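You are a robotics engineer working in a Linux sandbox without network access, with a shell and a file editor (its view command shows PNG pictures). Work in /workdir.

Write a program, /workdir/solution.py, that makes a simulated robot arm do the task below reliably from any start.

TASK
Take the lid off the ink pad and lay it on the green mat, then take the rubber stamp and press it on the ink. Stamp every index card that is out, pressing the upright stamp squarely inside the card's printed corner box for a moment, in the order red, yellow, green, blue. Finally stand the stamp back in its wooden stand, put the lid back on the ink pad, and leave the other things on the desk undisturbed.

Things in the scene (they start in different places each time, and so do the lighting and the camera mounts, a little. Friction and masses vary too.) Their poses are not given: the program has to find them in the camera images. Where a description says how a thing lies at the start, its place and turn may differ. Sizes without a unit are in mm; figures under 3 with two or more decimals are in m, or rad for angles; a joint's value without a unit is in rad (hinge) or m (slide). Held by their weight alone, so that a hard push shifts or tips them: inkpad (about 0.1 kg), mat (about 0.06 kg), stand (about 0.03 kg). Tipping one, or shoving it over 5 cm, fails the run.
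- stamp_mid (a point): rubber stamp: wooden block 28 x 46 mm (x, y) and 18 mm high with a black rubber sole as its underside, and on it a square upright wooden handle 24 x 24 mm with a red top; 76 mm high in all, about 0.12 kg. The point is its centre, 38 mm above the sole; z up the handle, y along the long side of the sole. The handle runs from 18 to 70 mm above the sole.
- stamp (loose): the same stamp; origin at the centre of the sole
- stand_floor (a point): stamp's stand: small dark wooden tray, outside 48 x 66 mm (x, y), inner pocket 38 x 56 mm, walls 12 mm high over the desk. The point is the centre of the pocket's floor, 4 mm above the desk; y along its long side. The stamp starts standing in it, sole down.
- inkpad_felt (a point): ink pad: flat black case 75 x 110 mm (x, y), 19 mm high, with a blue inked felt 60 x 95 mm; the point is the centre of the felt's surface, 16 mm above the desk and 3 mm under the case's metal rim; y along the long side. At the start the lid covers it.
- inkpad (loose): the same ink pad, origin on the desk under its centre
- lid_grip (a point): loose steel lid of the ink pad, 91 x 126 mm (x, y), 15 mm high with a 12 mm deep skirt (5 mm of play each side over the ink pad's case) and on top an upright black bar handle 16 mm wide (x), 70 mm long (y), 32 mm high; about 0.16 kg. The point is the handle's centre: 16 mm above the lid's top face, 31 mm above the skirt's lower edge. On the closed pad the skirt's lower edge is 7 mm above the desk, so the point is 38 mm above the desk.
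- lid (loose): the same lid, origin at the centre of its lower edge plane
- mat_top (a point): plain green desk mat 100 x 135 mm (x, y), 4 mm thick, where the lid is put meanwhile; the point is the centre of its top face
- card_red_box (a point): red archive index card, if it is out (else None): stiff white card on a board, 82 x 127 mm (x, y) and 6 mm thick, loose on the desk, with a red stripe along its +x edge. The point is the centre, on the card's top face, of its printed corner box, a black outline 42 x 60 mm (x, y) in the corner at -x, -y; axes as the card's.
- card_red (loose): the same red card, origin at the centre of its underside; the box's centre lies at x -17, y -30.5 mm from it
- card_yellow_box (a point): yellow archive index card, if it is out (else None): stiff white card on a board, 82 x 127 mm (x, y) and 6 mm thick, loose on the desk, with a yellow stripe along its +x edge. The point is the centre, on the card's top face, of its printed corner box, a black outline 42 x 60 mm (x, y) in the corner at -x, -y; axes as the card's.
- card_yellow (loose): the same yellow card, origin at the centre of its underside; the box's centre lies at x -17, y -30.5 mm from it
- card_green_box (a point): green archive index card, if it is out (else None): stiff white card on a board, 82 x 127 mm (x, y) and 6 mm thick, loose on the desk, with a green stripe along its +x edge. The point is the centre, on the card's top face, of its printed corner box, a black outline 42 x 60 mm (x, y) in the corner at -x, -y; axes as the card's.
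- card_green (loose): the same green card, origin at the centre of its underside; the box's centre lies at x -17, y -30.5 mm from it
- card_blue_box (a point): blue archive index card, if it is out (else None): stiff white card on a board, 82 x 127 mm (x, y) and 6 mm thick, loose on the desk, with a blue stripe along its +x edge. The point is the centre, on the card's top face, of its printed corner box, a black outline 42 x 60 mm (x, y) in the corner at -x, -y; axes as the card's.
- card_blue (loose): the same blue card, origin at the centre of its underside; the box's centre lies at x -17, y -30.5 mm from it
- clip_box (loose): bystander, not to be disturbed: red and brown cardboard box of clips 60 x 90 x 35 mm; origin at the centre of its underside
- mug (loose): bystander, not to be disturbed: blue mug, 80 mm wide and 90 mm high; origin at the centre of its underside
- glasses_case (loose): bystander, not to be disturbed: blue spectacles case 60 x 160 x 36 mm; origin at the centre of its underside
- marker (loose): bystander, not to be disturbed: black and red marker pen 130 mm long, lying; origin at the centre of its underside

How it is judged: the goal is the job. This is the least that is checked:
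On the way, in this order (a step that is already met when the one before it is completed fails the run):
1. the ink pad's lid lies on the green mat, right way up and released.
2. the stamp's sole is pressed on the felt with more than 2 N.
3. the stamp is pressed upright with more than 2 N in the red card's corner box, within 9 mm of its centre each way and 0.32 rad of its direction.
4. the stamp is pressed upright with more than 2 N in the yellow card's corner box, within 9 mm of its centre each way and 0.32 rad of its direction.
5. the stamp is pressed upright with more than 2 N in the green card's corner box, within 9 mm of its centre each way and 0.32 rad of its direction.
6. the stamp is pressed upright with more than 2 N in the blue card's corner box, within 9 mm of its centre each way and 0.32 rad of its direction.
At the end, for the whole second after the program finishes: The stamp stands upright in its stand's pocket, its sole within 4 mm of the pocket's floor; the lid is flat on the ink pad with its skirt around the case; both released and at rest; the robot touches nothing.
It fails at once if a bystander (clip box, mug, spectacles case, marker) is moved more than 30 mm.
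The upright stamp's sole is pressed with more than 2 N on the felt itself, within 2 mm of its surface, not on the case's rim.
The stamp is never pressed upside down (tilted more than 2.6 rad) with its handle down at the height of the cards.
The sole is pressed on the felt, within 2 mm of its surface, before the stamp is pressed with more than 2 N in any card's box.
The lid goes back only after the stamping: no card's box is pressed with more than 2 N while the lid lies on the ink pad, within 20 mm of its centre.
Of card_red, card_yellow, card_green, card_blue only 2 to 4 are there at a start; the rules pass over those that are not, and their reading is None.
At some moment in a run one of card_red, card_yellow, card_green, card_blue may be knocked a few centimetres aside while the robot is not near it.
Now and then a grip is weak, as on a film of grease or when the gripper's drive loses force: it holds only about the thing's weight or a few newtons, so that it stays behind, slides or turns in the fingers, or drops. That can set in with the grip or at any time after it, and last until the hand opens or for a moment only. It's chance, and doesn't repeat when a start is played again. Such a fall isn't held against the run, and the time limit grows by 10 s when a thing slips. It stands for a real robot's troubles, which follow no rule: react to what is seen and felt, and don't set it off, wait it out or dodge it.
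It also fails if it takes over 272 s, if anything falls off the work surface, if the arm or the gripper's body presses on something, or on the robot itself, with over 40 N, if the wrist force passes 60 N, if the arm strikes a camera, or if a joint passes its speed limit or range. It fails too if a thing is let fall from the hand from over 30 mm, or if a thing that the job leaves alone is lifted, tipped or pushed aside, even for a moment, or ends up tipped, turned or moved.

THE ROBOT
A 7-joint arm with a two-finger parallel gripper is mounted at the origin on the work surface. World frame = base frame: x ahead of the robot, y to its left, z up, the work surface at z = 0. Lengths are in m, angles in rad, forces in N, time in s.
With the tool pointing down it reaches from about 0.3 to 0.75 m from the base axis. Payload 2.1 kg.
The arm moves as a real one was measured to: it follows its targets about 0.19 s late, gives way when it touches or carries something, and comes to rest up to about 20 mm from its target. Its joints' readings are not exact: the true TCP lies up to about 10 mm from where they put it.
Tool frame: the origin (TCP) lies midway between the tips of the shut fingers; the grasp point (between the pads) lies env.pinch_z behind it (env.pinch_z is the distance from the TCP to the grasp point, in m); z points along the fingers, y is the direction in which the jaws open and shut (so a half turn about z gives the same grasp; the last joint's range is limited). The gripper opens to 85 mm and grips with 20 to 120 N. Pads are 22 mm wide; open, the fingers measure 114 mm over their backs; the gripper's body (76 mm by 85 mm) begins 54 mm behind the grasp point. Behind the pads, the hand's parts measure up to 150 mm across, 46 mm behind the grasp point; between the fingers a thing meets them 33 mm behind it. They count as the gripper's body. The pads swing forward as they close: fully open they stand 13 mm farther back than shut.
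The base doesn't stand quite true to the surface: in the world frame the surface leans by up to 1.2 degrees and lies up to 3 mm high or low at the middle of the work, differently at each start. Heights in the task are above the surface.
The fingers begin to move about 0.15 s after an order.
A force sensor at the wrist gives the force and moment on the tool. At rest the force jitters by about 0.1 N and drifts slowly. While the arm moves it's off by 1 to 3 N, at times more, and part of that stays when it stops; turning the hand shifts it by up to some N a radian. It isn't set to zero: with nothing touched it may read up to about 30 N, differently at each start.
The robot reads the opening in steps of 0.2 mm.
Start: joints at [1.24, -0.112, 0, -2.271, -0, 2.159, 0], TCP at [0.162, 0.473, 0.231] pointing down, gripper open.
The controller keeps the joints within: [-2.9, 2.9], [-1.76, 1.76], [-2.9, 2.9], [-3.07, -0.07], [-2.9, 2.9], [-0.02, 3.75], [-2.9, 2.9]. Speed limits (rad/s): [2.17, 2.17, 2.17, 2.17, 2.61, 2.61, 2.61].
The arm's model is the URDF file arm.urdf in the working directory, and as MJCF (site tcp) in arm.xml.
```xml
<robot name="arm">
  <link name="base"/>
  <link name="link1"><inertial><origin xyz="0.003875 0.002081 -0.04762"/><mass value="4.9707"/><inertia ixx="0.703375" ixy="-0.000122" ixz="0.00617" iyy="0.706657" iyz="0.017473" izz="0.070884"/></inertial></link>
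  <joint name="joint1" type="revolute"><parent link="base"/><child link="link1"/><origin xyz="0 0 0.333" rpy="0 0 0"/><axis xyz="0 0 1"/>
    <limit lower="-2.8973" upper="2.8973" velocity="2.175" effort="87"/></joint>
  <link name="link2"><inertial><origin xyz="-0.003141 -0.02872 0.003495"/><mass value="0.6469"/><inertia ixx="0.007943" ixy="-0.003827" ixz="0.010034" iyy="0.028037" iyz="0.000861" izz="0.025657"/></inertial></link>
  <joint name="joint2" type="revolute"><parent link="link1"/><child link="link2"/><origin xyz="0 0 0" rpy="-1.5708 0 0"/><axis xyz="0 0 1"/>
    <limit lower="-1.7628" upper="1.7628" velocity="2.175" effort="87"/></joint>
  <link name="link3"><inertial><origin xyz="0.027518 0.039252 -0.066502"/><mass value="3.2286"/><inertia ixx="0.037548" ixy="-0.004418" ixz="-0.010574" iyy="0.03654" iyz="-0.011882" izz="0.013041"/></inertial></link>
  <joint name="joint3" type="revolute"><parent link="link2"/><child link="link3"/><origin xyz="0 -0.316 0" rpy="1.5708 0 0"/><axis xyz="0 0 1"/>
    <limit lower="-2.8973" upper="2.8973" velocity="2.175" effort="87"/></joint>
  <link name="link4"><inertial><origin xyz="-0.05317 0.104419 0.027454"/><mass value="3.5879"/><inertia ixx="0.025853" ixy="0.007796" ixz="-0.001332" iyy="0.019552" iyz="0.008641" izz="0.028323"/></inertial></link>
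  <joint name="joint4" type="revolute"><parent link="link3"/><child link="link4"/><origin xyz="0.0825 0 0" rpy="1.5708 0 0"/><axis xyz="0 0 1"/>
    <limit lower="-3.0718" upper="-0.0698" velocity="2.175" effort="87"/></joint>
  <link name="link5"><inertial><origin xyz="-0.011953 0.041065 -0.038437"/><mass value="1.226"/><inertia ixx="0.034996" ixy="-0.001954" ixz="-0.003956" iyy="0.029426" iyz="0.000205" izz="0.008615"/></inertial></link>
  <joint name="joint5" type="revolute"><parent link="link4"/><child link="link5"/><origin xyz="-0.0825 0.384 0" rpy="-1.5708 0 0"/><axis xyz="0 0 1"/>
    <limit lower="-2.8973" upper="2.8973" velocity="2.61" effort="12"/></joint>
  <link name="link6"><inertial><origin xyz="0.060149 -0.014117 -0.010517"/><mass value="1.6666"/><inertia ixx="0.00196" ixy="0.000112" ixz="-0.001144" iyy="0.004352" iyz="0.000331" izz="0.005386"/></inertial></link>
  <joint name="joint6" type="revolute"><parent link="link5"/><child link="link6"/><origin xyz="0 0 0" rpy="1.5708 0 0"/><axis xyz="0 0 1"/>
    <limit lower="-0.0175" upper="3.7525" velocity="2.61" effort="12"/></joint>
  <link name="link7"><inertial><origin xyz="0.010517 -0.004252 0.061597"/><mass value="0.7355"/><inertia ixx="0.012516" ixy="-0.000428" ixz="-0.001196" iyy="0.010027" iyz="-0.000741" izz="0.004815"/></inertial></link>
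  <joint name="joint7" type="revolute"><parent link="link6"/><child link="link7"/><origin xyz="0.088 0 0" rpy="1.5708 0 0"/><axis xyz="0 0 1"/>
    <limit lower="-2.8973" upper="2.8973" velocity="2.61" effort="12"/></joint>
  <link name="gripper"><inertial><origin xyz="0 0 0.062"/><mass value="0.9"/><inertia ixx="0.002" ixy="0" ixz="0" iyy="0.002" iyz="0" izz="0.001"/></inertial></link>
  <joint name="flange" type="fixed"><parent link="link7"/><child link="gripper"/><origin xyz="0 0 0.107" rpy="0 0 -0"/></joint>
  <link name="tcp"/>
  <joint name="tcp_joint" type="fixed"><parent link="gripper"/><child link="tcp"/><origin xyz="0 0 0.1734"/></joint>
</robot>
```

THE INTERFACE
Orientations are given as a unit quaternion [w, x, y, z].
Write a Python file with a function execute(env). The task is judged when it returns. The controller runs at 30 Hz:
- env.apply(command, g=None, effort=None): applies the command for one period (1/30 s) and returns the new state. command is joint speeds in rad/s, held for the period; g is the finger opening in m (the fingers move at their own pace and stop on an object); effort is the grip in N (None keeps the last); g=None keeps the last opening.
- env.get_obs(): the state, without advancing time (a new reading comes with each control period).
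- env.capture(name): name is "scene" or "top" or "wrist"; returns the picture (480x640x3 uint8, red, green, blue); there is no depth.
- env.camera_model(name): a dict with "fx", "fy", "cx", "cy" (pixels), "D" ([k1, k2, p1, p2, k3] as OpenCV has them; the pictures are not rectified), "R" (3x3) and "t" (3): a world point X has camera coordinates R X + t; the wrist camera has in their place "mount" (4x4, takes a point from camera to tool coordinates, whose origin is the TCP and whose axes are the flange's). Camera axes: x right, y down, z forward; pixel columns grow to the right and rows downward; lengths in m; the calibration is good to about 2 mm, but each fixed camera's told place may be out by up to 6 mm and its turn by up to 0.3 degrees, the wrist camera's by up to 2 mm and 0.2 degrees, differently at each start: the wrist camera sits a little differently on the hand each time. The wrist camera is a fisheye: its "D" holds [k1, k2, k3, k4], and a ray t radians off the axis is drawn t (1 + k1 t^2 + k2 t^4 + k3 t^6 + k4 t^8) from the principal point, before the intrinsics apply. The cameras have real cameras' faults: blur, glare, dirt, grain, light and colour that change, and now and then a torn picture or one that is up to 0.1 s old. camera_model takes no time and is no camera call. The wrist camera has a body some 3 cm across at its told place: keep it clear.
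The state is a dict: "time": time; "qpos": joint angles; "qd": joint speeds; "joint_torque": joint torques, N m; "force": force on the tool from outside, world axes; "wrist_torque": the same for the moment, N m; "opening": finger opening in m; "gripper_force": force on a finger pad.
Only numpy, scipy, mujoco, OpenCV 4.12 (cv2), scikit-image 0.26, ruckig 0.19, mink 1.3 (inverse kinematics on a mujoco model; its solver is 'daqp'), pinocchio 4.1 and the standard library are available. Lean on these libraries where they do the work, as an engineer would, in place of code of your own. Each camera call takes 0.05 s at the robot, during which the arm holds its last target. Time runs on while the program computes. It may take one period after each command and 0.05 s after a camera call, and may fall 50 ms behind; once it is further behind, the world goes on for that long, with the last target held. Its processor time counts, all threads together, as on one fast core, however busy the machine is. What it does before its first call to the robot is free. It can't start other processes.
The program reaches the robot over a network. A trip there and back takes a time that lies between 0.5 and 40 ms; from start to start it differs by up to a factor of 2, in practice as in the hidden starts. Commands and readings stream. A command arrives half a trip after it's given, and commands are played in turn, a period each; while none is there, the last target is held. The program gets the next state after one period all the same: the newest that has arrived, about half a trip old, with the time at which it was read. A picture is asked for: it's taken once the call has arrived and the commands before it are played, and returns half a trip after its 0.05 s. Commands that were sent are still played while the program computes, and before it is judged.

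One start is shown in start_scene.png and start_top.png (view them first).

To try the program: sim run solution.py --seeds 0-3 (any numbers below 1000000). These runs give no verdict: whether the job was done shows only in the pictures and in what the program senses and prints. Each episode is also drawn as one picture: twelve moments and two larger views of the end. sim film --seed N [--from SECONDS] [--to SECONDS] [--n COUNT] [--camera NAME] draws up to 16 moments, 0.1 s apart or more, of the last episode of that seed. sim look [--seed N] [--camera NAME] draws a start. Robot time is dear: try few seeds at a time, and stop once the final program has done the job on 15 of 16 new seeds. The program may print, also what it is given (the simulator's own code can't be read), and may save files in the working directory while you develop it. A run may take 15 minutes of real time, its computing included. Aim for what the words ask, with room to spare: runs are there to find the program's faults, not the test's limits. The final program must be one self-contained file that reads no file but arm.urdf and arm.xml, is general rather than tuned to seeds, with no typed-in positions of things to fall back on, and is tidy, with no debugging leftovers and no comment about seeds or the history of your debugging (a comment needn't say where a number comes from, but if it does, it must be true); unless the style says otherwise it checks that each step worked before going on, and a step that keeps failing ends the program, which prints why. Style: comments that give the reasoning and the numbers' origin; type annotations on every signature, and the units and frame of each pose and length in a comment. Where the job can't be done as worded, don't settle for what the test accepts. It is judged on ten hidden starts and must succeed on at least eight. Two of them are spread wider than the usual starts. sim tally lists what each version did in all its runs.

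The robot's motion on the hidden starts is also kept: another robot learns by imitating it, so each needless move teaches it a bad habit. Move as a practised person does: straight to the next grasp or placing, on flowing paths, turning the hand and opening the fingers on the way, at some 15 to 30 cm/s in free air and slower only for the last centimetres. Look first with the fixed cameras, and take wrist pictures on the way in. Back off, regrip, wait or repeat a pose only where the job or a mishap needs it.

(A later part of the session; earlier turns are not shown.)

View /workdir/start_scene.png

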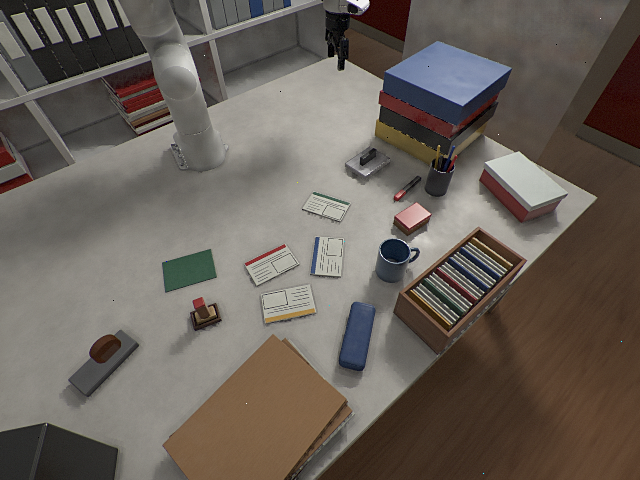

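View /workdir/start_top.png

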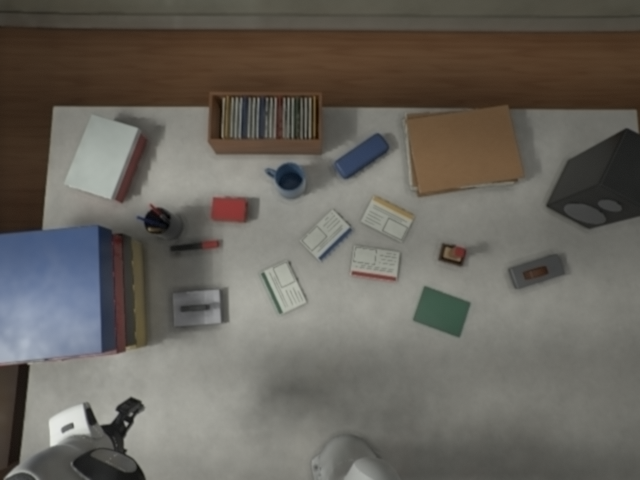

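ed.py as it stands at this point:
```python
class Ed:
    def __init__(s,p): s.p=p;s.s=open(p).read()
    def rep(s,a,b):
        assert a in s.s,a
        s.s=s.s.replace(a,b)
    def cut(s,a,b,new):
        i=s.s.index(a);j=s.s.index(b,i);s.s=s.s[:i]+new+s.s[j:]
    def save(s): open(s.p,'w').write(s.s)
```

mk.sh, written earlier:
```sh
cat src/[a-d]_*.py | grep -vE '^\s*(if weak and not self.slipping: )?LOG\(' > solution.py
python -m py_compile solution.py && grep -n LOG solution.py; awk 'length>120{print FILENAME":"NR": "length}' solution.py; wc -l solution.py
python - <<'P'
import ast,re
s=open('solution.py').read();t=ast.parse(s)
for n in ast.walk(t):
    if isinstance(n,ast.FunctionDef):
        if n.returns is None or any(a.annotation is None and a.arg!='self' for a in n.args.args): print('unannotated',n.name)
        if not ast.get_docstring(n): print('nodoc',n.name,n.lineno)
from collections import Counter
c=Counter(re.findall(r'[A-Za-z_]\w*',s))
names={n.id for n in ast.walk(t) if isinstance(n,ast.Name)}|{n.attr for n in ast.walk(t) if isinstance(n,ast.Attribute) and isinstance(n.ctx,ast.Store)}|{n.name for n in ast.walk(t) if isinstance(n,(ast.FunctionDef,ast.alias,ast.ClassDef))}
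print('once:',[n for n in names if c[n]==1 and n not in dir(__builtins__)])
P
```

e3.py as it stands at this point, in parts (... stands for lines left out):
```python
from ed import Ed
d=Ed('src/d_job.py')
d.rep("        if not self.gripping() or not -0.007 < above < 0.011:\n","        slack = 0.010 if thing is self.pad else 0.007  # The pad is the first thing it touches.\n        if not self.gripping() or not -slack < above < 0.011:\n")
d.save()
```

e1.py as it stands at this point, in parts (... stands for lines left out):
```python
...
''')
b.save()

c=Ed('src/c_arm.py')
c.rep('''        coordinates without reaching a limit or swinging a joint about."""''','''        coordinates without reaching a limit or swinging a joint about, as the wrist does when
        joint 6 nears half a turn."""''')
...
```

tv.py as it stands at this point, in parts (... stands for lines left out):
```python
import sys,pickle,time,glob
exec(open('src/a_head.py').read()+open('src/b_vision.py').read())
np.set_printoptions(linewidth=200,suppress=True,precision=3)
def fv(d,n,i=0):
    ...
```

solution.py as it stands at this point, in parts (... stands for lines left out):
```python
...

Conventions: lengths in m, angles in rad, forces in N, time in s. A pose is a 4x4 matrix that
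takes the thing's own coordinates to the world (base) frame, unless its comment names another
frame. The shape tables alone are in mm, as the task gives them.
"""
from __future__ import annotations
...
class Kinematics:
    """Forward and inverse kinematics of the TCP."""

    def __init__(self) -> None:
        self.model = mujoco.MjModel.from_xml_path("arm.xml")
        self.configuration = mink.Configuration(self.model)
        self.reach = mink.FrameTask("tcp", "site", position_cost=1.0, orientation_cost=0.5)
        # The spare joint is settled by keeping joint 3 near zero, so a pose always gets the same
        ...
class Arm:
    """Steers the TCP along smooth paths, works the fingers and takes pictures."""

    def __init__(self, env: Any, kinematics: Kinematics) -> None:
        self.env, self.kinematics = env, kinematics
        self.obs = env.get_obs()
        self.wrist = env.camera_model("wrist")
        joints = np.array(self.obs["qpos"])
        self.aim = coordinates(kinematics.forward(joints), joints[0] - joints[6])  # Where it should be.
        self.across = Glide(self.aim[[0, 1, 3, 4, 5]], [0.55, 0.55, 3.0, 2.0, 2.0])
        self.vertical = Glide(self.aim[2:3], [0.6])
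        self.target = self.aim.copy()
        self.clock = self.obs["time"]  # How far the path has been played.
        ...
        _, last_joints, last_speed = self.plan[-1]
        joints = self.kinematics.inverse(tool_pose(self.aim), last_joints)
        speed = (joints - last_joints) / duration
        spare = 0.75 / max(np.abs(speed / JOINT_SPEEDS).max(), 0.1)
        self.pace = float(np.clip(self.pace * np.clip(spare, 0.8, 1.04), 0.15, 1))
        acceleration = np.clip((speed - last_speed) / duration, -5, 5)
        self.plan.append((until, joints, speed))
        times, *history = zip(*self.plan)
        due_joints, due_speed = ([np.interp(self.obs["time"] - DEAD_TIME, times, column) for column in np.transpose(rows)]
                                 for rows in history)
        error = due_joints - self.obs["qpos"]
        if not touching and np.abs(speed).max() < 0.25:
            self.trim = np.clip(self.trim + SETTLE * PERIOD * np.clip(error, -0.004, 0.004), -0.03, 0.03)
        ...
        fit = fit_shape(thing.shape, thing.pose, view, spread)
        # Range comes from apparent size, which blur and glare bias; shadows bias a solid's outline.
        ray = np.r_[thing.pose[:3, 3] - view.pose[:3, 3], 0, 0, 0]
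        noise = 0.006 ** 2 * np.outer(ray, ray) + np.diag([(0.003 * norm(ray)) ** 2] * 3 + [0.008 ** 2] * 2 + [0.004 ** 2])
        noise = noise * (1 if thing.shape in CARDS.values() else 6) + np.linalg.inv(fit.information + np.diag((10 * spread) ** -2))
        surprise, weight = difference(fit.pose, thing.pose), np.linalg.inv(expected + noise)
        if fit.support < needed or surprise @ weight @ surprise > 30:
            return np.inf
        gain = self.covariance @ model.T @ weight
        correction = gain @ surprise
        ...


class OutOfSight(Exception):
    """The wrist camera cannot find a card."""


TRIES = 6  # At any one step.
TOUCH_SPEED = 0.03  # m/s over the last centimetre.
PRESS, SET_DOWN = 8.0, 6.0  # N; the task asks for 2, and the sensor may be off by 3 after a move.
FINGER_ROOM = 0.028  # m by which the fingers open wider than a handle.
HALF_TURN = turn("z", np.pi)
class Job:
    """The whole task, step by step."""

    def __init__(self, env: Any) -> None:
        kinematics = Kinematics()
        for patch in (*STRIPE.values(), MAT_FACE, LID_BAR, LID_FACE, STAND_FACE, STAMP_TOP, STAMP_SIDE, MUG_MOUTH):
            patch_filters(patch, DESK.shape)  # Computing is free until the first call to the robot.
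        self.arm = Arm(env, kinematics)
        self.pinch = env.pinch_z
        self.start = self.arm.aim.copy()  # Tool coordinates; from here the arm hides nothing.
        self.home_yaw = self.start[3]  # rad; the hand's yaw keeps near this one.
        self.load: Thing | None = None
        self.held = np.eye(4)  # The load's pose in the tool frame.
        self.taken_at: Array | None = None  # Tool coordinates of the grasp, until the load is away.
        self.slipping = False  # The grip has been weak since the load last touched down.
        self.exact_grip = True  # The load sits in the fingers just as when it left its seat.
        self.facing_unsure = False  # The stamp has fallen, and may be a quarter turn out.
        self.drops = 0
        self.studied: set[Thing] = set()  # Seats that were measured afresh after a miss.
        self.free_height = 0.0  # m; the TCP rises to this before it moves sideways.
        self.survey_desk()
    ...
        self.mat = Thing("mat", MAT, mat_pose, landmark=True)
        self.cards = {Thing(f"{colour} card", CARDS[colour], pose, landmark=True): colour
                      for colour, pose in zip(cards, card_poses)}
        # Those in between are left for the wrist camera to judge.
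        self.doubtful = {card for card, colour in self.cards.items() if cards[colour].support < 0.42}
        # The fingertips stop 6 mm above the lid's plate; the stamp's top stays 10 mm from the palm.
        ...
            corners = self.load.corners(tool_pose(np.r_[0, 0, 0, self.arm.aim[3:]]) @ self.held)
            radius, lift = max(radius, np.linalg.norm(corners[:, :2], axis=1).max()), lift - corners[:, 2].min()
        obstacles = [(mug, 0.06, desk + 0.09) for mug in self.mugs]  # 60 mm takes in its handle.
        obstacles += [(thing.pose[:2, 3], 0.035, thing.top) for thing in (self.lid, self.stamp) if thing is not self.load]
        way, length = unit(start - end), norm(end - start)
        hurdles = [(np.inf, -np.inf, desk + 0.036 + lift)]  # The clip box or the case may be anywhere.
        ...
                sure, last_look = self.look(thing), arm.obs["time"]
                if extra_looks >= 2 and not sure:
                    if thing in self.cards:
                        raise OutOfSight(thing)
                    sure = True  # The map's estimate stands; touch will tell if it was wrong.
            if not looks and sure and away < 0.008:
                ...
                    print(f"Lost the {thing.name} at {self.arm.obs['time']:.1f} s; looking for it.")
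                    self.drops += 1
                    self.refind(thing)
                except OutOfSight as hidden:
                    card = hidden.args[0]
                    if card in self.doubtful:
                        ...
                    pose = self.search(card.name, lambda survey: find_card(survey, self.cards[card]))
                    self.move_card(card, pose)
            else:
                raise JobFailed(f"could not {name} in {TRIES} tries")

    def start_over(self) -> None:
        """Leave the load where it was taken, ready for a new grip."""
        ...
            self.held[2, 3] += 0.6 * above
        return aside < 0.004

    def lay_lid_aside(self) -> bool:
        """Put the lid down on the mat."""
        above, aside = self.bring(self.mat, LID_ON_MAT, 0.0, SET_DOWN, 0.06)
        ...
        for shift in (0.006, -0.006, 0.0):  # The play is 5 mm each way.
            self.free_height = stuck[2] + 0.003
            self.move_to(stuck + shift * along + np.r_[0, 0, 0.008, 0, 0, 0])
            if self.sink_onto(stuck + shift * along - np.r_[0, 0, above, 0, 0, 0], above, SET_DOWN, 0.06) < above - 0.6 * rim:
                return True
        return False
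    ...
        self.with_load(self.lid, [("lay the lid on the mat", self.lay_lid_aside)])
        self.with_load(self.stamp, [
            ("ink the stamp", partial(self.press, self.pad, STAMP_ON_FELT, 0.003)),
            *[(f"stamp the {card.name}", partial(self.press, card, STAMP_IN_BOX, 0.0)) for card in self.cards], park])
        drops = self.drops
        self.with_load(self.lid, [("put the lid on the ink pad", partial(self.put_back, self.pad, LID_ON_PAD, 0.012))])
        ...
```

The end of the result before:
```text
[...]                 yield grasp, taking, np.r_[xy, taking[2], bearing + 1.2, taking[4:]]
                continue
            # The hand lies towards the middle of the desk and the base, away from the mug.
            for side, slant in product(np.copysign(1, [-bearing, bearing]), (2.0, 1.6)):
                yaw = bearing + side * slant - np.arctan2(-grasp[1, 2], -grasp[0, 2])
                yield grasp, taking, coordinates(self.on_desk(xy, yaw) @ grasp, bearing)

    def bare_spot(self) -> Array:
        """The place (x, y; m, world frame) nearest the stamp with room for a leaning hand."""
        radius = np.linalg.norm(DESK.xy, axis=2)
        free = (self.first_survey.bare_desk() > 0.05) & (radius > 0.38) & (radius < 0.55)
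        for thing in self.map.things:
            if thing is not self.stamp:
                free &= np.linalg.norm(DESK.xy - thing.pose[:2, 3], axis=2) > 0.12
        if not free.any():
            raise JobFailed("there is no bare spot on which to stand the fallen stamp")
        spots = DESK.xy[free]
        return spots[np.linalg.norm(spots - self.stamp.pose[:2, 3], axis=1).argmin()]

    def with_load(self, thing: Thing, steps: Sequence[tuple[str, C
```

```bash
cd /workdir && export OMP_NUM_THREADS=1 && cat > e7.py <<'E'
from ed import Ed
d=Ed('src/d_job.py')
d.cut("                except OutOfSight as hidden:","            else:\n                raise JobFailed(f\"could not",'''                except NoSuchCard:
                    print(f"No need to {name}: seen from close by, there is none.")
                    break
''')
d.rep('''    def lay_lid_aside(''','''    def stamp_card(self, card: Thing) -> bool:
        """Press the stamp in a card's box, or else find out where the card has gone."""
        try:
            return self.press(card, STAMP_IN_BOX, 0.0)
        except OutOfSight:
            if card in self.doubtful:
                raise NoSuchCard from None
        self.move_card(card, self.search(card.name, partial(find_card, colour=self.cards[card])))
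        return False

    def lay_lid_aside(''')
d.rep("raise OutOfSight(thing)","raise OutOfSight")
d.rep('''    """The wrist camera cannot find a card."""
''','''    """The wrist camera cannot find a card."""


class NoSuchCard(Exception):
    """What the fixed cameras half took for a card is not one."""
''')
d.rep('''partial(self.press, card, STAMP_IN_BOX, 0.0)) for card in self.cards], park])''','''partial(self.stamp_card, card)) for card in self.cards], park])''')
d.rep('''        noise = 0.006 ** 2 * np.outer(ray, ray) + np.diag([(0.003 * norm(ray)) ** 2] * 3 + [0.008 ** 2] * 2 + [0.004 ** 2])
        noise = noise * (1 if thing.shape in CARDS.values() else 6) + np.linalg.inv(fit.information + np.diag((10 * spread) ** -2))
''','''        bias = 0.006 ** 2 * np.outer(ray, ray) + np.diag(np.square([0.003 * norm(ray)] * 3 + [0.008, 0.008, 0.004]))
        scatter = np.linalg.inv(fit.information + np.diag((10 * spread) ** -2))
        noise = scatter + bias * (1 if thing.shape in CARDS.values() else 6)
''')
d.rep('''        obstacles += [(thing.pose[:2, 3], 0.035, thing.top) for thing in (self.lid, self.stamp) if thing is not self.load]''','''        obstacles += [(thing.pose[:2, 3], 0.035, thing.top) for thing in self.seat if thing is not self.load]''')
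d.rep('''            if self.sink_onto(stuck + shift * along - np.r_[0, 0, above, 0, 0, 0], above, SET_DOWN, 0.06) < above - 0.6 * rim:''','''            seat = stuck + shift * along - np.r_[0, 0, above, 0, 0, 0]
            if self.sink_onto(seat, above, SET_DOWN, 0.06) < above - 0.6 * rim:''')
d.rep("# Those in between are left for the wrist camera to judge.","# Cards with a support in between are left for the wrist camera to judge.")
d.rep('''        if fit.support < needed or surprise @ weight @ surprise > 30:
''','''        if fit.support < needed or surprise @ weight @ surprise > 30:  # Chi-square, 6 degrees of freedom.
''')
d.rep('''    def __init__(self, env: Any) -> None:
        kinematics = Kinematics()''','''    def __init__(self, env: Any) -> None:
        """Get ready, and survey the desk."""
        kinematics = Kinematics()''')
d.rep("        self.pinch = env.pinch_z\n","        self.pinch = env.pinch_z  # m from the TCP back to the grasp point.\n")
d.rep("        self.load: Thing | None = None\n","        self.load: Thing | None = None  # What the fingers hold.\n")
d.rep("        self.drops = 0\n","        self.drops = 0  # How often a thing has left the fingers unbidden.\n")
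d.save()
c=Ed('src/c_arm.py')
c.rep('''        due_joints, due_speed = ([np.interp(self.obs["time"] - DEAD_TIME, times, column) for column in np.transpose(rows)]
                                 for rows in history)
''','''        due = self.obs["time"] - DEAD_TIME
        due_joints, due_speed = ([np.interp(due, times, column) for column in np.transpose(rows)] for rows in history)
''')
c.rep('''    def __init__(self) -> None:
        self.model''','''    def __init__(self) -> None:
        """Load the arm's model."""
        self.model''')
c.rep('''    def __init__(self, env: Any, kinematics: Kinematics) -> None:
''','''    def __init__(self, env: Any, kinematics: Kinematics) -> None:
        """Start at rest where the arm is. Paths are in tool coordinates (see coordinates)."""
''')
c.rep("        spare = 0.75 /","        spare = 0.75 /")
c.rep("[0.55, 0.55, 3.0, 2.0, 2.0])\n        self.vertical = Glide(self.aim[2:3], [0.6])","[0.55, 0.55, 3.0, 2.0, 2.0])  # m/s^2, rad/s^2\n        self.vertical = Glide(self.aim[2:3], [0.6])  # m/s^2")
c.save()
a=Ed('src/a_head.py')
a.rep("frame. The shape tables alone","frame. \"Tool coordinates\" are the TCP's x, y, z and yaw, pitch, roll in the world frame, as the\njoint readings have them unless they are called true. The shape tables alone")
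a.rep("unless they are called true. The shape tables alone are in mm, as the task gives them.","unless they are called true. The shape tables alone are in mm, as the\ntask gives them.")
a.save()
E
python e7.py; sh mk.sh; head -16 solution.py; sed -n '/    def with_load/,$p' solution.py; sim run solution.py --seeds 200-203 2>&1 | tee f1.txt
```

```text
1622 solution.py
once: ['max_acceleration', 'target_velocity', 'synchronization', 'target_position', 'execute', 'control_interface', 'max_velocity', 'numpy', 'max_jerk', 'annotations']
"""Ink a rubber stamp, stamp the index cards that are out, and tidy up again.

The fixed cameras find the things to about a centimetre. The joint readings are no better than
that, so each grasp and placing is corrected on the way in, by fitting an edge model of the
thing to wrist pictures. Heights are settled by touch.

Conventions: lengths in m, angles in rad, forces in N, time in s. A pose is a 4x4 matrix that
takes the thing's own coordinates to the world (base) frame, unless its comment names another
frame. "Tool coordinates" are the TCP's x, y, z and yaw, pitch, roll in the world frame, as the
joint readings have them unless they are called true. The shape tables alone are in mm, as the
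task gives them.
"""
from __future__ import annotations

from collections import deque
from contextlib import suppress
    def with_load(self, thing: Thing, steps: Sequence[tuple[str, Callable[[], bool]]]) -> None:
        """Do named steps with a thing in hand, taking it up again whenever it is lost or let go.
        A step returns whether it worked."""
        for name, attempt in steps:
            for _ in range(TRIES):
                try:
                    if self.load is None and thing is self.stamp and tilt_of(thing.pose) > 0.9:
                        self.stand_up()
                        if tilt_of(thing.pose) > 0.9:
                            continue
                    if self.load is None:
                        self.pick(thing)
                    if attempt():
                        print(f"Done at {self.arm.obs['time']:.1f} s: {name}.")
                        break
                    print(f"Could not {name} at {self.arm.obs['time']:.1f} s; trying again.")
                except StayedBehind:
                    print(f"The grip on the {thing.name} is weak at {self.arm.obs['time']:.1f} s; gripping anew.")
                    self.start_over()
                except GripLost:
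                    print(f"Lost the {thing.name} at {self.arm.obs['time']:.1f} s; looking for it.")
                    self.drops += 1
                    self.refind(thing)
                except NoSuchCard:
                    print(f"No need to {name}: seen from close by, there is none.")
                    break
            else:
                raise JobFailed(f"could not {name} in {TRIES} tries")

    def start_over(self) -> None:
        """Leave the load where it was taken, ready for a new grip."""
        thing, taken_at = self.load, self.taken_at
        self.arm.stop_at(self.arm.tool[2, 3])
        self.lower(taken_at.copy(), 0.05)
        self.open_fingers()
        thing.taught, self.free_height = Taught(taken_at, self.held), -np.inf

    # -- the task

    def press(self, thing: Thing, seat: Array, rim: float) -> bool:
        """Press the stamp on its seat (a pose in the thing's frame), which has a rim (m) around it."""
        above, aside = self.bring(thing, seat, rim, PRESS, 0.3)
        slack = 0.010 if thing is self.pad else 0.007  # The pad is the first thing it touches.
        if not self.gripping() or not -slack < above < 0.011:
            # It has slid too far in the fingers, or they are still weak, which lasts until they
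            # open. Here the stamp can stand by itself while they take hold anew.
            self.held = nudged(self.held, np.r_[0, 0, np.clip(above, -0.012, 0.035), 0, 0, 0])
            self.release(False)
            return False
        if self.slipping:  # It slid for a moment and is firm again, a little lower in the fingers.
            self.held, self.slipping = nudged(self.held, np.r_[0, 0, above, 0, 0, 0]), False
        else:  # The same grip, its height now known by touch.
            self.held[2, 3] += 0.6 * above
        return aside < 0.004

    def stamp_card(self, card: Thing) -> bool:
        """Press the stamp in a card's box, or else find out where the card has gone."""
        try:
            return self.press(card, STAMP_IN_BOX, 0.0)
        except OutOfSight:
            if card in self.doubtful:
                raise NoSuchCard from None
        self.move_card(card, self.search(card.name, partial(find_card, colour=self.cards[card])))
        return False

    def lay_lid_aside(self) -> bool:
        """Put the lid down on the mat."""
        above, aside = self.bring(self.mat, LID_ON_MAT, 0.0, SET_DOWN, 0.06)
        if aside > 0.008 or (above > 0.012 and not self.slipping):
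            self.view_from_aside(self.mat)
            return False
        self.held[2, 3] += 0.6 * np.clip(above, -0.007, 0.007) * (not self.slipping)
        self.release(not self.slipping and above > -0.007)
        self.mat.landmark = False
        return True

    def put_back(self, seat: Thing, pose: Array, rim: float) -> bool:
        """Leave the load at its pose in the seat's frame, down inside a rim (m)."""
        load = self.load
        above, _ = self.bring(seat, pose, rim, SET_DOWN, 0.06, seat.taught)
        # The height tells whether it is in, unless it has just slid in the fingers.
        seated = -0.008 < above < (0.55 if self.exact_grip else 0.45) * rim and not self.slipping
        if above > 0.7 * rim and not self.slipping:  # It is on the rim.
            if seat not in self.studied:
                self.studied.add(seat)
                self.view_from_aside(seat)
                return False
            seated = self.feel_for_seat(above, rim)
        self.release(False)
        return seated or self.is_back(load)

    def feel_for_seat(self, above: float, rim: float) -> bool:
        """With the load that far (m) above its seat, on a rim (m), try to either side along the
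        pads, where pictures are least sure. If it drops in at neither, it ends where it began."""
        stuck = self.arm.target.copy()
        along = np.r_[self.arm.tool[:2, 0], 0, 0, 0, 0]
        for shift in (0.006, -0.006, 0.0):  # The play is 5 mm each way.
            self.free_height = stuck[2] + 0.003
            self.move_to(stuck + shift * along + np.r_[0, 0, 0.008, 0, 0, 0])
            seat = stuck + shift * along - np.r_[0, 0, above, 0, 0, 0]
            if self.sink_onto(seat, above, SET_DOWN, 0.06) < above - 0.6 * rim:
                return True
        return False

    def is_back(self, thing: Thing) -> bool:
        """Whether a thing that the hand has let go is seen to be in its seat."""
        if thing is self.stamp:
            self.refind(thing)
            return thing.shape is PARKED_STAMP
        self.move_to(np.r_[self.arm.aim[:2], self.free_height + 0.04, self.arm.aim[3:]])
        self.map.put(thing, thing.pose, LOST)
        for _ in range(2):
            self.look(thing)
        lie = np.linalg.inv(self.pad.pose) @ thing.pose
        if tilt_of(lie) < 0.06 and norm(lie[:2, 3]) < 0.015:  # On the rim it leans by 0.1 rad or more.
            return True
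        self.pad.taught = None
        self.studied.discard(self.pad)
        return False

    def run(self) -> None:
        """Do the task."""
        park = ("stand the stamp in its stand", partial(self.put_back, self.stand, STAMP_IN_STAND, 0.008))
        self.with_load(self.lid, [("lay the lid on the mat", self.lay_lid_aside)])
        self.with_load(self.stamp, [
            ("ink the stamp", partial(self.press, self.pad, STAMP_ON_FELT, 0.003)),
            *[(f"stamp the {card.name}", partial(self.stamp_card, card)) for card in self.cards], park])
        drops = self.drops
        self.with_load(self.lid, [("put the lid on the ink pad", partial(self.put_back, self.pad, LID_ON_PAD, 0.012))])
        if self.drops > drops and not self.is_back(self.stamp):  # The falling lid may have hit it.
            self.with_load(self.stamp, [park])
        self.move_to(np.r_[self.arm.aim[:2], max(self.arm.aim[2], self.free_height + 0.035), self.arm.aim[3:]])


def execute(env: Any) -> None:
    """Do the job, or print why it could not be done."""
    try:
        Job(env).run()
    except JobFailed as reason:
        print(f"Stopped: {reason}.")
seed 200: ran (39.7 s, 0.67 s of it while the program computed)
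  peaks (forces smoothed over 0.04 s; joint_speed as a share of its limit): {'wrist_N': 11.5, 'joint_speed': 0.48}
  printed:
    Done at 6.9 s: lay the lid on the mat.
    Done at 15.5 s: ink the stamp.
    Done at 19.5 s: stamp the red card.
    Done at 21.8 s: stamp the yellow card.
    Done at 25.1 s: stamp the green card.
    Done at 26.5 s: stamp the blue card.
    Done at 30.3 s: stand the stamp in its stand.
    Done at 38.4 s: put the lid on the ink pad.
seed 201: ran (36.91 s, 0.39 s of it while the program computed)
  peaks (forces smoothed over 0.04 s; joint_speed as a share of its limit): {'wrist_N': 13.7, 'joint_speed': 0.61}
  printed:
    Done at 7.5 s: lay the lid on the mat.
    Done at 13.9 s: ink the stamp.
    Done at 16.4 s: stamp the red card.
    Done at 19.4 s: stamp the yellow card.
    Done at 22.6 s: stamp the green card.
    Done at 25.1 s: stamp the blue card.
    Done at 28.3 s: stand the stamp in its stand.
    Done at 34.9 s: put the lid on the ink pad.
seed 202: stopped at 15.39 s: the arm or the gripper's body pressed on something with over 40 N (gripper body on binder_pile_c0) (15.39 s, 0.35 s of it while the program computed)
  peaks (forces smoothed over 0.04 s; joint_speed as a share of its limit): {'wrist_N': 41.28, 'joint_speed': 0.36}
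  printed:
    Done at 5.9 s: lay the lid on the mat.
    Done at 13.8 s: ink the stamp.
seed 203: ran (41.68 s, 0.74 s of it while the program computed)
  peaks (forces smoothed over 0.04 s; joint_speed as a share of its limit): {'wrist_N': 11.23, 'joint_speed': 0.52}
  printed:
    Done at 8.1 s: lay the lid on the mat.
    Done at 17.5 s: ink the stamp.
    Done at 20.6 s: stamp the red card.
    Done at 22.9 s: stamp the green card.
    Could not stamp the blue card at 25.7 s; trying again.
    Could not stamp the blue card at 28.1 s; trying again.
    Done at 30.2 s: stamp the blue card.
    Done at 33.0 s: stand the stamp in its stand.
    Done at 39.7 s: put the lid on the ink pad.
seed 200 drawn, picture: /workdir/pics/film_70_200.png
seed 201 drawn, picture: /workdir/pics/film_70_201.png
seed 202 drawn, picture: /workdir/pics/film_70_202.png
seed 203 drawn, picture: /workdir/pics/film_70_203.png
4 run
```

View /workdir/pics/film_70_202.png

View /workdir/pics/film_70_203.png

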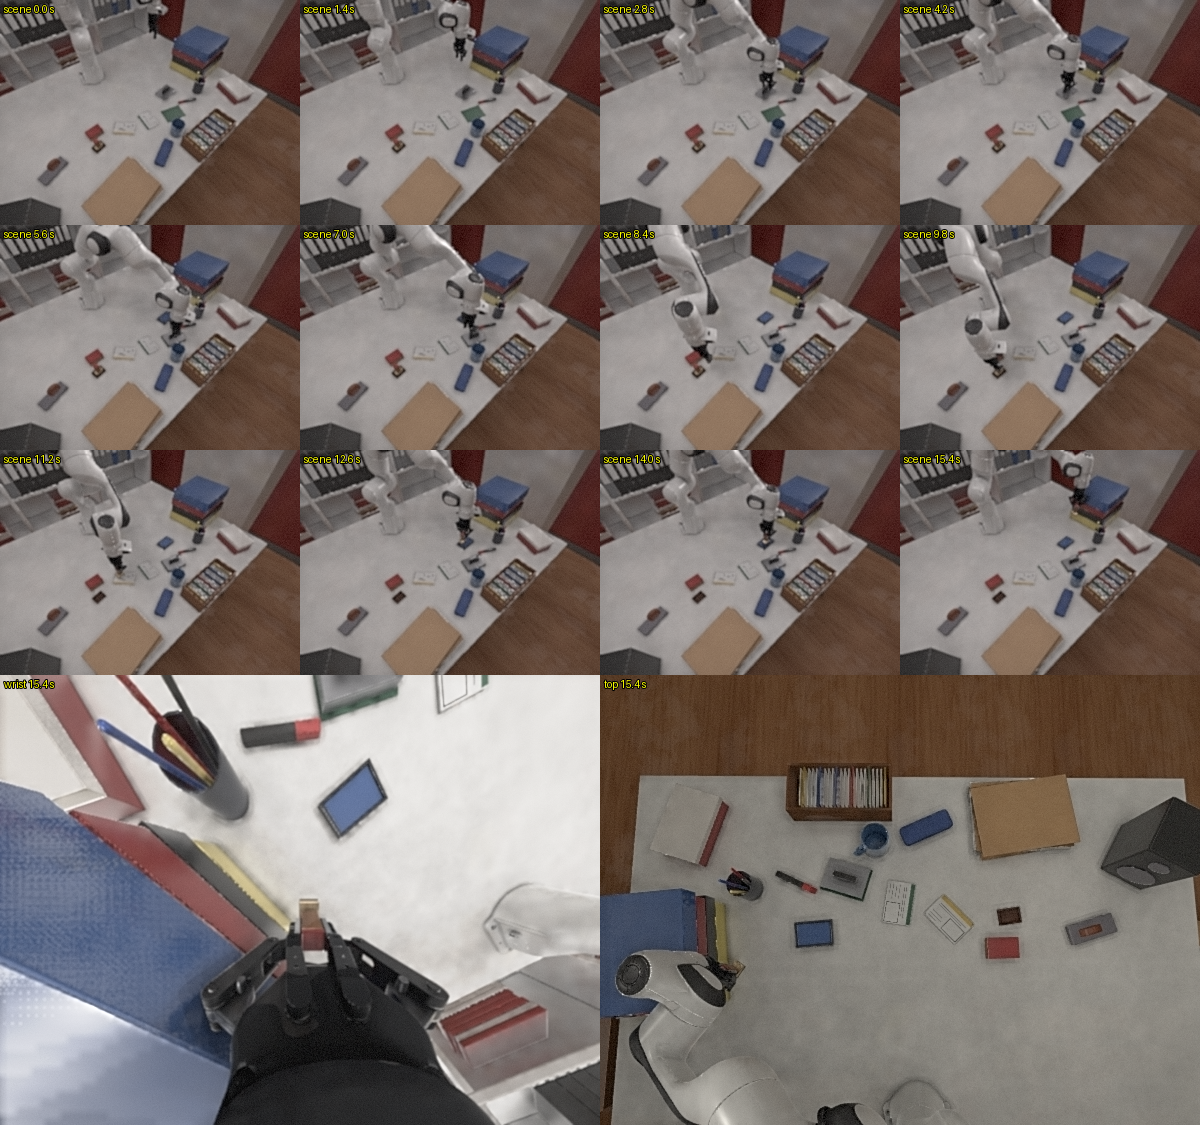

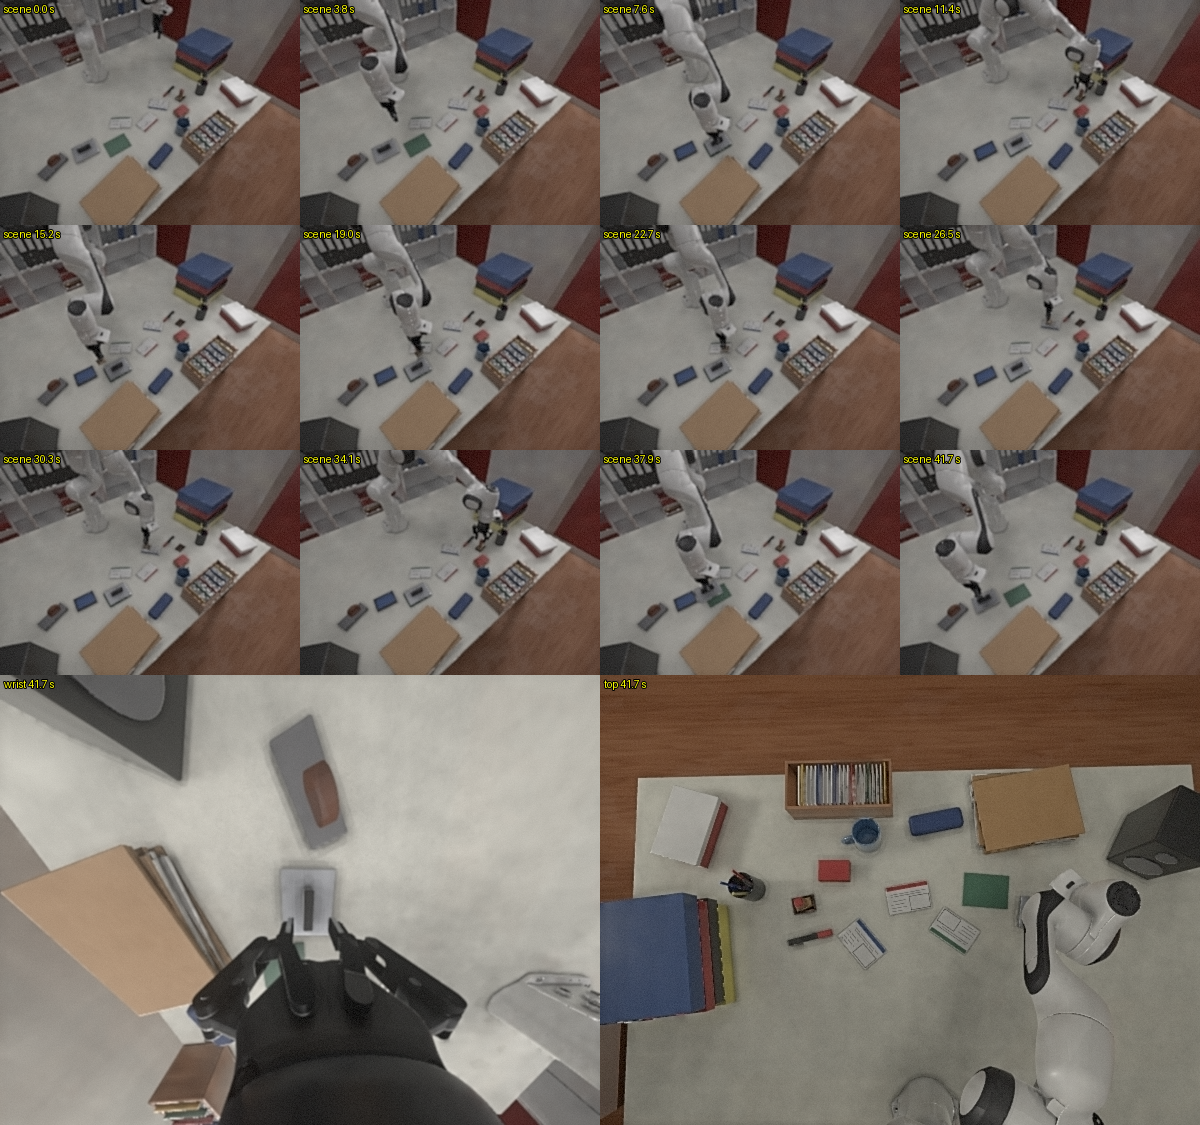

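View /workdir/pics/film_70_200.png

```bash
cd /workdir && ls; grep -l "d0" *.py *.sh | head; du -sh d0; df -h . | tail -1
```

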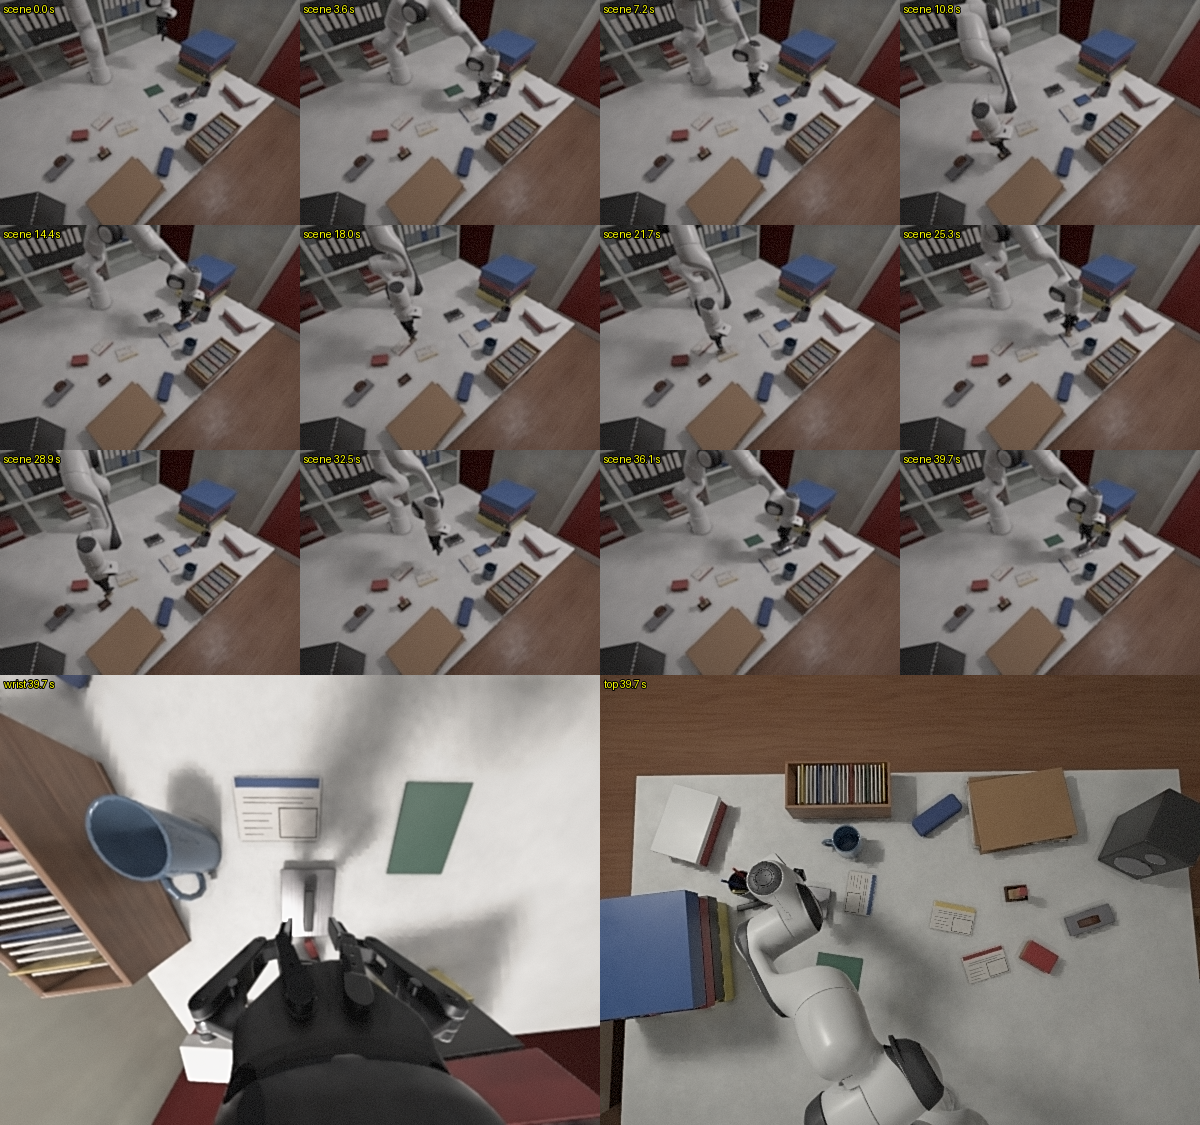

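```text
P.npy
__pycache__
an.py
arm.urdf
arm.xml
d0
dev.py
e1.py
e2.py
e3.py
e4.py
e5.py
e6.py
e7.py
ed.py
f1.txt
fz.py
go.sh
harness.py
idf.py
last.txt
log0.txt
mk.sh
p0.py
p1.pkl
p1.py
pics
refit.py
runs
sets.pkl
sm.sh
solution.py
src
src_v12
start_scene.png
start_top.png
sur.py
t1.py
t2.py
t3.py
t4.py
t5.py
t6.py
tune.py
tv.py
u.py
x_back.py
x_d1.py
x_d2.py
x_d3.py
x_drop.py
p0.py
t5.py
tv.py
285M	d0
/dev/vda        252G  3.6G   78G   5% /
```

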